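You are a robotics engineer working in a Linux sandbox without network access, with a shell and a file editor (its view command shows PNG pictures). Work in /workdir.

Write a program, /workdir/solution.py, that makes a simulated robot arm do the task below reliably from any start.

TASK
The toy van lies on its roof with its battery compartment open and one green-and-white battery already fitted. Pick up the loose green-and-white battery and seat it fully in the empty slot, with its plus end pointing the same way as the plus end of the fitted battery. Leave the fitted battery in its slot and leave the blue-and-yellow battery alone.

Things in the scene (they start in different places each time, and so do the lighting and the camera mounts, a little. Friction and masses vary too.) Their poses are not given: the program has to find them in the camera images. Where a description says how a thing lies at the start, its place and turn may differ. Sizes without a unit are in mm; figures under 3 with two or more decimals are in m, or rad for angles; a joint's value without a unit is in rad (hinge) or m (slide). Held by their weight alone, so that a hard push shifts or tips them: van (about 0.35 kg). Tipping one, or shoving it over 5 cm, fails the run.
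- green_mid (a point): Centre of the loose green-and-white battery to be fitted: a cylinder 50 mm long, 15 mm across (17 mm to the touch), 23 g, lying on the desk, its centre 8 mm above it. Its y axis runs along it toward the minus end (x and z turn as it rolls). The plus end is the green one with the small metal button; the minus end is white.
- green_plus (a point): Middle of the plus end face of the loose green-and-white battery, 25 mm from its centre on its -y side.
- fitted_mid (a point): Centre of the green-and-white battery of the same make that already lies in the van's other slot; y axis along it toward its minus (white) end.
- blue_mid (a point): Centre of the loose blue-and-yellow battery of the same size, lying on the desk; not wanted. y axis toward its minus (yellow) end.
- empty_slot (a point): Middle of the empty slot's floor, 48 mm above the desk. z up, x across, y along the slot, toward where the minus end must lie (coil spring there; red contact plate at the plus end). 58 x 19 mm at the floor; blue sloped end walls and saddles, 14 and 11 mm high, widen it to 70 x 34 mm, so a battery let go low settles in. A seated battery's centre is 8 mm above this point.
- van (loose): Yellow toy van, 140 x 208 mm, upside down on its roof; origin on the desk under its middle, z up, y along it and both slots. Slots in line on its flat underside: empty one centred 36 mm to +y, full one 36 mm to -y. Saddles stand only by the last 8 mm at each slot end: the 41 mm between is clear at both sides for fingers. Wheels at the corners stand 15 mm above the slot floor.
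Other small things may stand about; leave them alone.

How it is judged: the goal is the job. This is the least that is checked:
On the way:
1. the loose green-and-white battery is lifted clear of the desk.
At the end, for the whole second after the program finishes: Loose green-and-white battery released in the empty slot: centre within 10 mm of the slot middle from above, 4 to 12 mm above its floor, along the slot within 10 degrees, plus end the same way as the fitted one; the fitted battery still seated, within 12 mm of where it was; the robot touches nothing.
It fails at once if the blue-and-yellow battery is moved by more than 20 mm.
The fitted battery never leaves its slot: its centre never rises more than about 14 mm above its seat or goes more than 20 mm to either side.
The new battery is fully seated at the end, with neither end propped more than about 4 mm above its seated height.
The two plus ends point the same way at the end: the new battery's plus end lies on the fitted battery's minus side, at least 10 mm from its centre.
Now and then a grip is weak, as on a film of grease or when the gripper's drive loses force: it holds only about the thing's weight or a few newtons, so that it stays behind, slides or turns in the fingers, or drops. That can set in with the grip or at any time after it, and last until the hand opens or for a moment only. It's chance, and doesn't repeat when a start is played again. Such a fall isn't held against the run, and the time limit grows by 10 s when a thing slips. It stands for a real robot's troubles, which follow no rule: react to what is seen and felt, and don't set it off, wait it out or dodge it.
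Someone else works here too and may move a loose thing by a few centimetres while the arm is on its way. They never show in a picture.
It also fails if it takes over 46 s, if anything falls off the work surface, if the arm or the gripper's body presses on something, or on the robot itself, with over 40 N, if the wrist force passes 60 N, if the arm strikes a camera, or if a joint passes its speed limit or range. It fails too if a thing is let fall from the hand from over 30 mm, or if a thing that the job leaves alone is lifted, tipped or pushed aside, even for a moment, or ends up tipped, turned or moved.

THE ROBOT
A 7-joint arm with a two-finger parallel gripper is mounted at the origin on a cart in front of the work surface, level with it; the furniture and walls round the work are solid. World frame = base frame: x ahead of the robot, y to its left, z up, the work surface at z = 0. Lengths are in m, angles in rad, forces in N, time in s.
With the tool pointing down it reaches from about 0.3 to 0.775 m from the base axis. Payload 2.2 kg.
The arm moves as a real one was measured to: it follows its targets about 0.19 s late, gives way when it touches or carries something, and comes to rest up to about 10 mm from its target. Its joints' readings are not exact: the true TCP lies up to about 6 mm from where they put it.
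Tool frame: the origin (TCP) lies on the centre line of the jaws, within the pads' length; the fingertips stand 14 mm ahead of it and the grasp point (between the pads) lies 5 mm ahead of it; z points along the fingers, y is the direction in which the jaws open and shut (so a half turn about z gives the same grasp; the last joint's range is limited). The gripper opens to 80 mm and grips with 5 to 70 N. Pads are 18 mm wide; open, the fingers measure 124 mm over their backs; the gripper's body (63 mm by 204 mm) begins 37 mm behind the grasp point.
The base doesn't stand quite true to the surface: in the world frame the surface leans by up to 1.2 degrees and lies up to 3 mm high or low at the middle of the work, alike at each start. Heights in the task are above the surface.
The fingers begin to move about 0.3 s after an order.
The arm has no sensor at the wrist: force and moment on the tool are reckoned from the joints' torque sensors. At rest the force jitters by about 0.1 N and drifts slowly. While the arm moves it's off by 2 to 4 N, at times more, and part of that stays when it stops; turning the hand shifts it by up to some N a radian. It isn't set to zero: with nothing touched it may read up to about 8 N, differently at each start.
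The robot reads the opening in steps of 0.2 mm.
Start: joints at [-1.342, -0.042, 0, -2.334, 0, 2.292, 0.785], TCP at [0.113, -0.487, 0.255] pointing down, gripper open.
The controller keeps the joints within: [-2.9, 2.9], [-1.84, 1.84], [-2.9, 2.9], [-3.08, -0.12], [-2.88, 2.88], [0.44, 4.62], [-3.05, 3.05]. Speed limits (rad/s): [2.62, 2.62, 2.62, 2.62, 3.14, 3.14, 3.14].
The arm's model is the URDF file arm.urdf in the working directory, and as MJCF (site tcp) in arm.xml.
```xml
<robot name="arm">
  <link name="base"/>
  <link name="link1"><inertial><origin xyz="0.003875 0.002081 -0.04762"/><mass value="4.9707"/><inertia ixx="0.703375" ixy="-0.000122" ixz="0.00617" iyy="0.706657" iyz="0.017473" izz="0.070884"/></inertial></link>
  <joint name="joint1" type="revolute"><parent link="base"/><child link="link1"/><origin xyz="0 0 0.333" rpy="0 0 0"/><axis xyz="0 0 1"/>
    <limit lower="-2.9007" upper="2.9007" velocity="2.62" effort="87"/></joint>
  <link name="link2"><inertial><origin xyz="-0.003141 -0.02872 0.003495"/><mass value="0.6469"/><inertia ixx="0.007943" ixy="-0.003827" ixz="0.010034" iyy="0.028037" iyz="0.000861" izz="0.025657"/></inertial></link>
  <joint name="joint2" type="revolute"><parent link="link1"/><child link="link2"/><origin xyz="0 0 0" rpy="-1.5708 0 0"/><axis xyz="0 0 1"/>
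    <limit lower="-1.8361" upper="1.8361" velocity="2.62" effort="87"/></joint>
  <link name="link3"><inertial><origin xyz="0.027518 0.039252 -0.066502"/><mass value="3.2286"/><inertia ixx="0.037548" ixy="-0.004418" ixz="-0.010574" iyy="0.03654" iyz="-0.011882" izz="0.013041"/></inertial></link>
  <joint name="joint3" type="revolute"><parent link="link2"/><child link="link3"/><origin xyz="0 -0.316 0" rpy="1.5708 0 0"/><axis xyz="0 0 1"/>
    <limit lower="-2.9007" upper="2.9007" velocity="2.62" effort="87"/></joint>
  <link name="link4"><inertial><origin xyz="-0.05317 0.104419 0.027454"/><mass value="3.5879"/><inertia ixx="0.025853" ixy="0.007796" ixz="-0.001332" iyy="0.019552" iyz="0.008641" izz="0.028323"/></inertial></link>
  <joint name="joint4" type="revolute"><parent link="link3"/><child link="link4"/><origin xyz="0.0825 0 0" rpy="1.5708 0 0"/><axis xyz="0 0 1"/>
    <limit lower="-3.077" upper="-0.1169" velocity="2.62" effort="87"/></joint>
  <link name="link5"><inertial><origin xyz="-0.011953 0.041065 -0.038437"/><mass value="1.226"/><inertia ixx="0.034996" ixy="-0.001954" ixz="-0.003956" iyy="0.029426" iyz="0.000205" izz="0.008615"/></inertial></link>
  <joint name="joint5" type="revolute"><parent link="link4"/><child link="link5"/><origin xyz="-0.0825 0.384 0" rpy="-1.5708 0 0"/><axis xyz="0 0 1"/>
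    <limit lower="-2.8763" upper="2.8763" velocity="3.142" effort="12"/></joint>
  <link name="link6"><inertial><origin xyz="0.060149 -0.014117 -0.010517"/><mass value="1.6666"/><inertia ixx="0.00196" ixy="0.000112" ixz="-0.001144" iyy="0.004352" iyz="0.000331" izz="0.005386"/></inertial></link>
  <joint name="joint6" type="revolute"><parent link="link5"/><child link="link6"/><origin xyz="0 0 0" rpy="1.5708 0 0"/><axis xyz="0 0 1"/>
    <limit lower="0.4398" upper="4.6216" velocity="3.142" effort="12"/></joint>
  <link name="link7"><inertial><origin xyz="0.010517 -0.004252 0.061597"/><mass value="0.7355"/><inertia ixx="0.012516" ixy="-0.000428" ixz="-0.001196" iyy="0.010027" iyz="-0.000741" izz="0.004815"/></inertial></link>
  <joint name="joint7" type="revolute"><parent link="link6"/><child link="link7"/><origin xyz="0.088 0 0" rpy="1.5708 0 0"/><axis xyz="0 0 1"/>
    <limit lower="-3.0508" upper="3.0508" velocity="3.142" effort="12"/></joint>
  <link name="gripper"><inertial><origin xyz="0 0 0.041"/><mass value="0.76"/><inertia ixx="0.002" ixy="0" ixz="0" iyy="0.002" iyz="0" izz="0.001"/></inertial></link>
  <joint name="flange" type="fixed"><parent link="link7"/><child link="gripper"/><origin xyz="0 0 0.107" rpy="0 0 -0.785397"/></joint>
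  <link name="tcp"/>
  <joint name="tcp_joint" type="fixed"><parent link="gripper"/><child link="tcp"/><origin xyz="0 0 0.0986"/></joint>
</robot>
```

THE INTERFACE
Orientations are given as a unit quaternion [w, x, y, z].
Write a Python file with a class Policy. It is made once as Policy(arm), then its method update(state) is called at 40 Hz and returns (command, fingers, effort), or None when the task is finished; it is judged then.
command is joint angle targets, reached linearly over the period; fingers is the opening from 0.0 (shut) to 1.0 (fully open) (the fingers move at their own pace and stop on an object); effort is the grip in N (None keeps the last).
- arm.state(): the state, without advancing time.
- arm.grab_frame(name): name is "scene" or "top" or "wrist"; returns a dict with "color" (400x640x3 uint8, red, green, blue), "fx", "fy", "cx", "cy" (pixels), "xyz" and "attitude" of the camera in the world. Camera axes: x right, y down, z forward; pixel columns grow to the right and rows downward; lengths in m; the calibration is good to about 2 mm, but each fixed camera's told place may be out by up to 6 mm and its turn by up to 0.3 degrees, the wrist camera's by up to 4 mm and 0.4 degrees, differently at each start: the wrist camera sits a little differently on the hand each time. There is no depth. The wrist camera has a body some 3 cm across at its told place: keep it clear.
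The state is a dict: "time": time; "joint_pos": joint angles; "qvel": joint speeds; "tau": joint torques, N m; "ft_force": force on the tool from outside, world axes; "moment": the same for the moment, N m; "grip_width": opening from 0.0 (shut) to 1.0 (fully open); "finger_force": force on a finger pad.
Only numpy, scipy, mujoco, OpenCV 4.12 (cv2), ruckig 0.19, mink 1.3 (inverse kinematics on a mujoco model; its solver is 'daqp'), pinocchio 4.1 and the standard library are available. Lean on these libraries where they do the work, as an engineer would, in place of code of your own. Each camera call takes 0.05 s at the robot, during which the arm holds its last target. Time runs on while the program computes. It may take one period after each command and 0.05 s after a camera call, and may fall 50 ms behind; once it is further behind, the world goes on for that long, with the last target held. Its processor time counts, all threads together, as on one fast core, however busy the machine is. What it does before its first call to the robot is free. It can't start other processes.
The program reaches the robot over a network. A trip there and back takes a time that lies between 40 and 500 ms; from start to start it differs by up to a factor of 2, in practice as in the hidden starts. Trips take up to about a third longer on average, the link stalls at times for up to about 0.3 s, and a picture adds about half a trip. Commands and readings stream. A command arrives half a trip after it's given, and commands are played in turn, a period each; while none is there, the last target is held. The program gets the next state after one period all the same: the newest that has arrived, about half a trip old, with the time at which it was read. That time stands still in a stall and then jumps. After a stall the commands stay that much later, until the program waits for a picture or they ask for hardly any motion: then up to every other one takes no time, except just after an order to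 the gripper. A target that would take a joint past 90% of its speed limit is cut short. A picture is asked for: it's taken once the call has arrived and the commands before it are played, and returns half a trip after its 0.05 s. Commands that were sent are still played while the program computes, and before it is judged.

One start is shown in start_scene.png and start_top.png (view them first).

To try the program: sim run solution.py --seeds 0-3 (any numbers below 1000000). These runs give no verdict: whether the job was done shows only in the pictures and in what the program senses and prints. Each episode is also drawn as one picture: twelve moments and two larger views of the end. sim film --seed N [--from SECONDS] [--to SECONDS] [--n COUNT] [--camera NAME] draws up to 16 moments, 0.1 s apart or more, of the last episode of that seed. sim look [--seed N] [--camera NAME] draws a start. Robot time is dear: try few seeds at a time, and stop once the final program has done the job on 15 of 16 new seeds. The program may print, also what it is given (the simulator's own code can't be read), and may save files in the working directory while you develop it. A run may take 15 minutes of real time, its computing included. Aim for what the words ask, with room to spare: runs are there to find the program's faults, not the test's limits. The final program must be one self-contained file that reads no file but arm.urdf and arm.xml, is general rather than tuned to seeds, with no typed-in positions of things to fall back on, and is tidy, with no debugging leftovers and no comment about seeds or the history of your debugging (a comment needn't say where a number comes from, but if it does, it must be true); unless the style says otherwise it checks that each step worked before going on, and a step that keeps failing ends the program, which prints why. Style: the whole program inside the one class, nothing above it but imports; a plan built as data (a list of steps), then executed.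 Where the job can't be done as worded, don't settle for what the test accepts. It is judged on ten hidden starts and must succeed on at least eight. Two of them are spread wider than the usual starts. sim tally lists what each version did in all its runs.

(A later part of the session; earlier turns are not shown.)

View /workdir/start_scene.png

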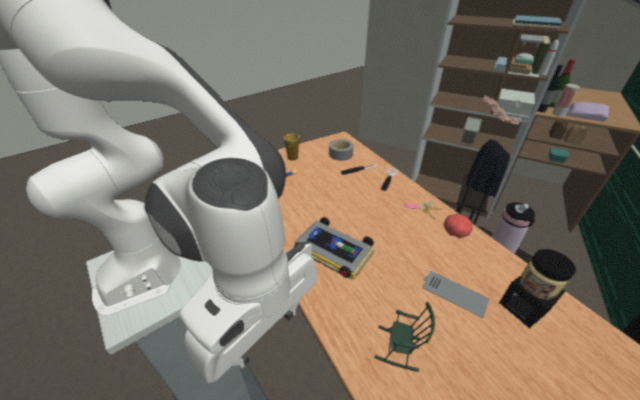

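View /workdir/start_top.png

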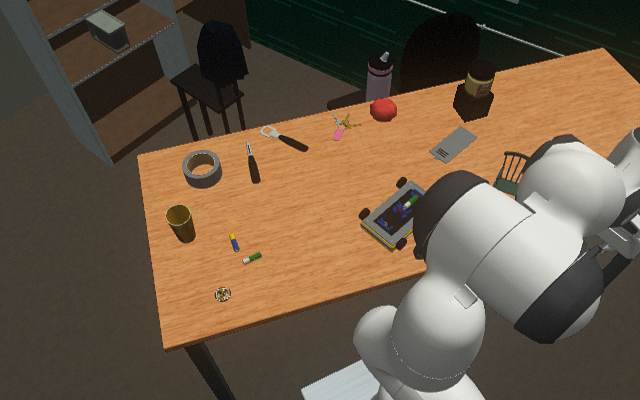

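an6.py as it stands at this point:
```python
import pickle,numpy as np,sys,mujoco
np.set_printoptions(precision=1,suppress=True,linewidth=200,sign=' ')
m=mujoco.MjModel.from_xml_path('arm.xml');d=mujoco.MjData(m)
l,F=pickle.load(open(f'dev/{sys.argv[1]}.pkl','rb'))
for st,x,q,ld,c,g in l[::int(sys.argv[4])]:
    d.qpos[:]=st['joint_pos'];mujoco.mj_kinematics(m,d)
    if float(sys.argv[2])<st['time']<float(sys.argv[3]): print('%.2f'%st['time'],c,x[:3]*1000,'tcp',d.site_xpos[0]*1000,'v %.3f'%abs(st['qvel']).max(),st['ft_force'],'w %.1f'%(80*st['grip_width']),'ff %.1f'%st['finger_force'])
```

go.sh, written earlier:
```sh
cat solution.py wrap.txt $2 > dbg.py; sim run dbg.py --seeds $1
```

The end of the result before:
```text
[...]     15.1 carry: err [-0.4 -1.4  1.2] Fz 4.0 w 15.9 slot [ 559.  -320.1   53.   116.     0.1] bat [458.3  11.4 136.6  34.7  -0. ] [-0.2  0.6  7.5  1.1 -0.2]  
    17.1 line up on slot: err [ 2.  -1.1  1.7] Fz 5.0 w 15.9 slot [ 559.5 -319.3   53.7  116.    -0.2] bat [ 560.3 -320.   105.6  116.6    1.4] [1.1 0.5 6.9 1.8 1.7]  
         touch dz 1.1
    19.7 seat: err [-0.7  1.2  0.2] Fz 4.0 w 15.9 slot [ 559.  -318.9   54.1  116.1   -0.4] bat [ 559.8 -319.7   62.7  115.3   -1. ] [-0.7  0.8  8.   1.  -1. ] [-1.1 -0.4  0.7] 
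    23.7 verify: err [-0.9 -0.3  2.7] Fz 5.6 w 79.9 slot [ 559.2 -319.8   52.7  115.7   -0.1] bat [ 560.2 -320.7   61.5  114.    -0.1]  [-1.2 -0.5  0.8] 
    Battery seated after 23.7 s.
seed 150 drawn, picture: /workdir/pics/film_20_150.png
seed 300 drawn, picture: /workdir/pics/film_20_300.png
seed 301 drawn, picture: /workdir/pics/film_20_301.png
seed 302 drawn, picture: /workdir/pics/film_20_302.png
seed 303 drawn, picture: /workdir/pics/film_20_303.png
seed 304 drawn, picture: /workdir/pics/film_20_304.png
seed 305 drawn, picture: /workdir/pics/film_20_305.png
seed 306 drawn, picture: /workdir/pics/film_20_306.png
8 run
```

```bash
cd /workdir; python3 an6.py baa5 11.6 12.7 3 | cut -c1-75
mk(){ cat > f_$1.txt <<E
_B2 = Policy
class Policy(_B2):
    t0=None
    def update(s,st):
        r=super().update(st)
        if r is None: return r
        if s.t0 is None and ($2): s.t0=st['time']; print('INJECT drop',s.t0)
        if s.t0 is not None and st['time']<s.t0+0.25: return r[0],0.3,r[2]
        return r
E
}
mk lift "s.cur=='lift'"
mk mid "s.cur=='carry' and np.linalg.norm(s.setpoint[:2]-s.slot[:2])<0.2"
mk van "s.cur=='line up on slot'"
mk seat "s.cur=='seat'"
cat > f_prop.txt <<'E'
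_B2 = Policy
class Policy(_B2):
    once=True
    def seat(s):
        if not s.once: return (yield from super().seat())
        s.once=False; t=s.seat_target(); t[:3]+=0.010*s.axes_of(s.slot)[:,0]; t[2]+=0.008
        yield from s.hover_over(t); yield from s.touch_down(t,overshoot=0.002,ease=0.0)
E
for p in "lift 310" "mid 311" "van 312" "seat 313" "prop 314"; do set -- $p; sh go.sh $2 f_$1.txt | grep -v "survey:\|release:\|grip {" | cut -c1-190; done
```

```text
11.72 lift [ 447.3   11.4   20.9] tcp [ 448.4   12.    21.2] v 0.001 [-3.8 
11.77 lift [ 447.3   11.4   23.8] tcp [ 448.4   12.    21.2] v 0.001 [-3.8 
11.82 lift [ 447.3   11.4   31.6] tcp [ 448.4   12.    21.2] v 0.001 [-3.8 
11.93 lift [ 447.3   11.4   45.1] tcp [ 448.4   12.    21.2] v 0.001 [-3.8 
12.01 lift [ 447.3   11.4   63.1] tcp [ 448.3   12.    21.2] v 0.020 [-4.  
12.08 lift [ 447.3   11.4   83.2] tcp [ 448.2   12.    21.5] v 0.045 [-4.8 
12.15 lift [ 447.3   11.4  103. ] tcp [ 448.2   12.    22.6] v 0.120 [-4.7 
12.23 lift [ 447.3   11.4  119.9] tcp [ 448.8   12.    26.9] v 0.279 [-5.6 
12.32 lift [ 447.3   11.4  131.7] tcp [ 450.5   12.1   36.2] v 0.477 [-5.1 
12.37 lift [ 447.3   11.4  137.9] tcp [ 452.    12.1   44.8] v 0.588 [-4.1 
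12.44 lift [ 447.3   11.4  139.9] tcp [ 454.8   12.1   61.6] v 0.708 [-6.3 
12.54 lift [ 447.3   11.4  140. ] tcp [ 458.3   12.2   88.8] v 0.763 [-3.1 
12.62 lift [ 447.3   11.4  140. ] tcp [ 459.7   12.2  109.3] v 0.707 [-5.  
seed 310: ran (37.58 s, 0.7 s of it while the program computed)
  peaks (forces smoothed over 0.04 s; joint_speed as a share of its limit): {'wrist_N': 11.46, 'joint_speed': 0.66}
  printed:
    tag f85f
    3.3 inspect van: err [2.8 0.8 1.1] Fz -0.4 w 79.9 slot [505.4 -66.1  50.2 103.9   0.2] bat [450.7  76.5   8.  -42.6   0. ]   
    6.2 find battery: err [-1.1  2.6 -0.9] Fz -1.4 w 79.9 slot  bat [448.6  80.5   9.4 -40.4   0.1]   
    8.0 line up on battery: err [ 0.5 -0.7 -2.3] Fz -1.4 w 33.9 slot  bat [446.7  80.3  10.5 -40.4   0.2]   
         touch dz 1.6
    11.6 grasp: err [ 0.2 -0.7  0.2] Fz 0.8 w 15.9 slot  bat [447.   80.1  11.9 -40.3   0.5]   [-1.7  1.1 -1.8]
    INJECT drop 11.6
    12.6 lift: err [ 11.6   1.  -10.8] Fz -0.9 w 1.0 slot  bat None [-0.3  0.   8.4  0.   0.6]  
    12.6 s: 'lift' failed: the battery slipped out.
    18.0 find battery: err [-0.9  0.8 -1.1] Fz 0.2 w 79.9 slot  bat [447.9  79.6   9.8 -40.6   0.1]   
    19.6 line up on battery: err [ 0.4 -0.7 -2.3] Fz 0.1 w 33.9 slot  bat [445.9  79.4  10.4 -40.5   0.2]   
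         touch dz 1.8
    23.2 grasp: err [ 0.3 -0.8  0.2] Fz -1.2 w 15.9 slot  bat [446.3  79.2  12.  -40.2   0.5]   [-1.7  1.1 -1.8]
    24.2 lift: err [ 11.7   0.9 -13.9] Fz 2.2 w 15.9 slot  bat [456.8  78.4 136.7 -39.4   2.1] [1.9 0.3 8.4 1.4 2. ]  
    26.9 carry: err [ 1.5 -2.8  2.2] Fz -0.7 w 15.9 slot [504.7 -65.6  51.9 103.9   0.1] bat [456.8  78.4 136.7 -39.4   2.1] [1.9 0.3 8.4 1.4 2. ]  
    29.4 line up on slot: err [ 1.5  0.6 -0.9] Fz -1.3 w 15.9 slot [505.2 -64.8  52.5 104.   -0.2] bat [506.1 -65.3 101.1 104.2   2. ] [1.5 0.3 8.9 1.6 2. ]  
         touch dz 0.6
    31.7 seat: err [0.7 0.3 0.5] Fz 0.4 w 15.9 slot [504.7 -64.6  52.8 104.   -0.2] bat [505.9 -64.7  62.4 103.7   1.6] [1.3 0.2 9.  1.3 1.6] [-0.5 -1.1  1.6] 
    35.5 verify: err [ 4.3 -4.   4.2] Fz -1.7 w 79.8 slot [504.8 -65.3  51.4 103.7  -0.2] bat [506.8 -67.   59.6 102.3  -0.2]  [-2.1 -1.5  0.1] 
    Battery seated after 35.5 s.
seed 310 drawn, picture: /workdir/pics/film_21_310.png
1 run
seed 311: ran (24.53 s, 0.54 s of it while the program computed)
  peaks (forces smoothed over 0.04 s; joint_speed as a share of its limit): {'wrist_N': 12.26, 'joint_speed': 0.66}
  printed:
    tag 3af7
    3.5 inspect van: err [2.5 1.5 1.2] Fz -0.2 w 79.9 slot [ 583.1 -177.1   49.7  104.9    0.3] bat [455.6 -44.2   8.  -30.2   0. ]   
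    6.0 find battery: err [ 1.7  3.6 -2. ] Fz -0.8 w 79.9 slot  bat [451.8 -47.9  11.5 -27.7   0.1]   
    7.6 line up on battery: err [ 0.5 -0.1 -2.1] Fz -0.4 w 33.9 slot  bat [448.9 -47.9  10.9 -27.7   0.2]   
         touch dz 2.1
    11.3 grasp: err [0.6 0.4 0.4] Fz -1.3 w 15.9 slot  bat [449.2 -48.   12.3 -27.6   0.5]   [-0.6  0.1 -4. ]
    12.3 lift: err [ 12.   -1.1 -22.5] Fz -0.0 w 15.9 slot  bat [460.2 -49.9 134.3 -27.    1. ] [1.  0.6 7.8 1.  1. ]  
    INJECT drop 12.2583
    14.8 carry: err [ 0.8 -1.9  1.8] Fz -0.3 w 15.9 slot [ 582.8 -176.5   51.1  105.     0. ] bat [460.2 -49.9 134.3 -27.    1. ] [1.  0.6 7.8 1.  1. ]  
    16.6 line up on slot: err [ 0.8 -1.8  0. ] Fz -0.4 w 15.9 slot [ 583.5 -175.8   51.8  105.    -0.2] bat [ 582.7 -176.6   99.7  106.     3.5] [ 3.2  0.3 10.1  2.2  3.6]  
         touch dz 1.6
    19.1 seat: err [-0.6  0.6  0.3] Fz 0.2 w 15.9 slot [ 583.4 -175.6   52.   105.1   -0.2] bat [ 582.9 -175.8   63.   104.3    2.5] [ 2.6  0.1 10.4  1.2  2.5] [-0.1  0.5  2.9] 
    22.7 verify: err [ 2.5 -3.2  3.9] Fz -0.2 w 79.9 slot [ 583.  -176.3   51.   104.7   -0.1] bat [ 583.7 -178.6   59.2  103.1    0.5]  [-2.4 -0.1  0.2] 
    Battery seated after 22.7 s.
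seed 311 drawn, picture: /workdir/pics/film_22_311.png
1 run
seed 312: ran (23.95 s, 0.57 s of it while the program computed)
  peaks (forces smoothed over 0.04 s; joint_speed as a share of its limit): {'wrist_N': 10.83, 'joint_speed': 0.6}; upsets: ['green was moved 31 mm at 5.0 s']
  printed:
    tag 87e3
    3.2 inspect van: err [3.  1.1 1.7] Fz 0.1 w 79.9 slot [ 485.5 -239.    53.5   58.5    0.3] bat [511.  138.8   8.  -17.3   0. ]   
    5.9 find battery: err [-0.6  2.2 -0.4] Fz 0.6 w 79.9 slot  bat [486.6 147.5   8.8 -17.2   0.1]   
    7.5 line up on battery: err [ 0.6 -0.3 -1.7] Fz 0.5 w 33.9 slot  bat [485.1 147.6   9.6 -17.2   0.1]   
         touch dz 1.6
    11.0 grasp: err [ 0.3 -0.9  0.5] Fz 1.7 w 15.9 slot  bat [485.1 147.7  10.6 -17.1   0.2]   [-0.3 -2.5 -0.1]
    12.0 lift: err [ 10.1   1.9 -11.9] Fz -1.8 w 15.9 slot  bat [493.5 148.1 133.2 -16.2   1.2] [0.8 0.5 9.5 1.2 1.1]  
    14.5 carry: err [ 1.2 -2.   1.9] Fz 1.3 w 15.9 slot [ 484.6 -238.6   54.4   58.4    0.1] bat [493.5 148.1 133.2 -16.2   1.2] [0.8 0.5 9.5 1.2 1.1]  
    INJECT drop 14.5083
    16.4 line up on slot: err [ 0.7 -1.9  0.2] Fz 1.0 w 15.9 slot [ 485.3 -238.2   54.5   58.4   -0.5] bat [ 486.3 -238.   104.5   60.1    3.4] [ 3.7 -0.1 10.2  2.9  3.4]  
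         touch dz 2.2
    19.0 seat: err [1.1 1.2 0.5] Fz 0.5 w 15.9 slot [ 484.9 -237.8   54.3   58.3   -0.1] bat [ 486.1 -237.    66.5   58.     3.3] [ 3.5 -0.3 10.3  2.1  3.3] [ 1.4 -0.7  4.2] 
    22.3 verify: err [ 3.3 -3.3  3. ] Fz -1.5 w 79.8 slot [ 484.9 -238.5   53.4   58.3   -0.6] bat [ 484.7 -241.3   61.3   55.7   -0.4]  [-2.5 -1.3 -0.2] 
    Battery seated after 22.3 s.
seed 312 drawn, picture: /workdir/pics/film_23_312.png
1 run
seed 313: ran (23.69 s, 0.46 s of it while the program computed)
  peaks (forces smoothed over 0.04 s; joint_speed as a share of its limit): {'wrist_N': 9.61, 'joint_speed': 0.42}; upsets: ['green was moved 16 mm at 4.3 s']
  printed:
    tag b4f2
    3.1 inspect van: err [2.9 1.  0.8] Fz -5.0 w 79.9 slot [ 562.  -119.    50.2   84.9    0.2] bat [596.4 144.    8.  164.1   0. ]   
    5.5 find battery: err [1.  1.5 1.4] Fz -4.1 w 79.9 slot  bat [585.4 124.6   6.9 166.1   0.1]   
    7.1 line up on battery: err [-1.3 -0.4 -4.1] Fz -4.3 w 33.9 slot  bat [585.1 126.8   8.2 166.3   0.2]   
         touch dz 1.8
    10.7 grasp: err [-0.3  0.1  0.9] Fz -5.8 w 15.9 slot  bat [584.  126.9   9.4 166.5   0.5]   [-3.9  0.2  0.7]
    11.7 lift: err [10.1  2.1 -5.9] Fz -3.8 w 15.9 slot  bat [592.4 129.3 138.6 167.3   0.7] [1.7 0.3 8.4 1.3 1. ]  
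    13.8 carry: err [ 2.7 -1.3  1.6] Fz -4.3 w 15.9 slot [ 561.4 -118.4   51.4   84.9    0.1] bat [592.4 129.3 138.6 167.3   0.7] [1.7 0.3 8.4 1.3 1. ]  
    16.1 line up on slot: err [ 1.5  0.5 -0.2] Fz -3.3 w 15.9 slot [ 562.3 -117.6   51.8   84.9   -0.2] bat [ 562.7 -117.8  101.3   85.2    0.8] [1.6 0.3 8.5 1.6 0.8]  
    INJECT drop 16.075
         touch dz 3.8
    18.4 seat: err [0.5 0.1 0.5] Fz -4.2 w 15.9 slot [ 562.  -117.3   52.1   84.9   -0.5] bat [ 562.5 -115.6   62.8   85.1    2.2] [ 3.4 -0.2 10.1  1.7  2.2] [ 1.6 -0.4  2.8] 
    21.9 verify: err [ 4.2 -4.4  4.5] Fz -5.4 w 79.9 slot [ 561.8 -118.1   50.8   84.5   -0.5] bat [ 562.7 -119.4   58.8   83.7   -1.6]  [-1.3 -1.1 -0.1] 
    Battery seated after 21.9 s.
seed 313 drawn, picture: /workdir/pics/film_24_313.png
1 run
seed 314: ran (28.02 s, 0.69 s of it while the program computed)
  peaks (forces smoothed over 0.04 s; joint_speed as a share of its limit): {'wrist_N': 9.0, 'joint_speed': 0.66}; upsets: ['green was moved 18 mm at 5.3 s']
  printed:
    tag 9419
    3.4 inspect van: err [2.4 1.5 1.1] Fz 2.8 w 79.9 slot [ 609.7 -159.2   50.4   96.1    0.3] bat [ 515.7  124.9    8.  -113.7    0. ]   
    6.9 find battery: err [-2.   2.4 -0.3] Fz 3.2 w 79.9 slot  bat [ 524.5  147.     7.1 -114.8    0.1]   
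    8.8 line up on battery: err [-1.3 -1.  -0.6] Fz 2.0 w 37.3 slot  bat [ 523.1  147.7    8.4 -114.7    0.1]   
         touch dz 2.1
    12.5 grasp: err [-0.2 -1.4  0.5] Fz 2.8 w 17.0 slot  bat [ 522.6  147.3    9.9 -114.1    0.1]   [-1.4  1.4  1.4]
    13.4 lift: err [ 10.2   1.4 -19.9] Fz 3.4 w 17.0 slot  bat [ 530.6  149.3  136.1 -110.9    0.1] [-0.4  1.1  8.7 -5.6  0.2]  
    16.8 carry: err [ 0.6 -2.1  2.2] Fz 3.9 w 17.0 slot [ 608.8 -158.8   51.4   96.     0.1] bat [ 530.6  149.3  136.1 -110.9    0.1] [-0.4  1.1  8.7 -5.6  0.2]  
    18.7 line up on slot: err [ 1.  -0.6 -0.2] Fz 3.2 w 17.0 slot [ 609.5 -157.9   51.8   96.1   -0.4] bat [ 609.8 -159.9  102.    96.3   -0.3] [-0.4  1.1  8.6 -5.4 -0.2]  
         touch dz 1.2
    22.7 seat: err [0.3 0.4 0.3] Fz 2.7 w 17.0 slot [ 609.5 -157.9   51.8   96.1   -0.4] bat [ 609.8 -159.9  102.    96.3   -0.3] [-0.4  1.1  8.6 -5.4 -0.2] [-2.3 -0.1 42.2] 
    26.1 verify: err [ 2.6 -2.4  3.5] Fz 2.7 w 79.9 slot [ 609.4 -158.    51.1   95.5   -0.4] bat [ 609.  -153.1   58.8   95.7   -0.2]  [ 4.8 -0.1 -0.2] 
    Battery seated after 26.1 s.
seed 314 drawn, picture: /workdir/pics/film_25_314.png
1 run
```

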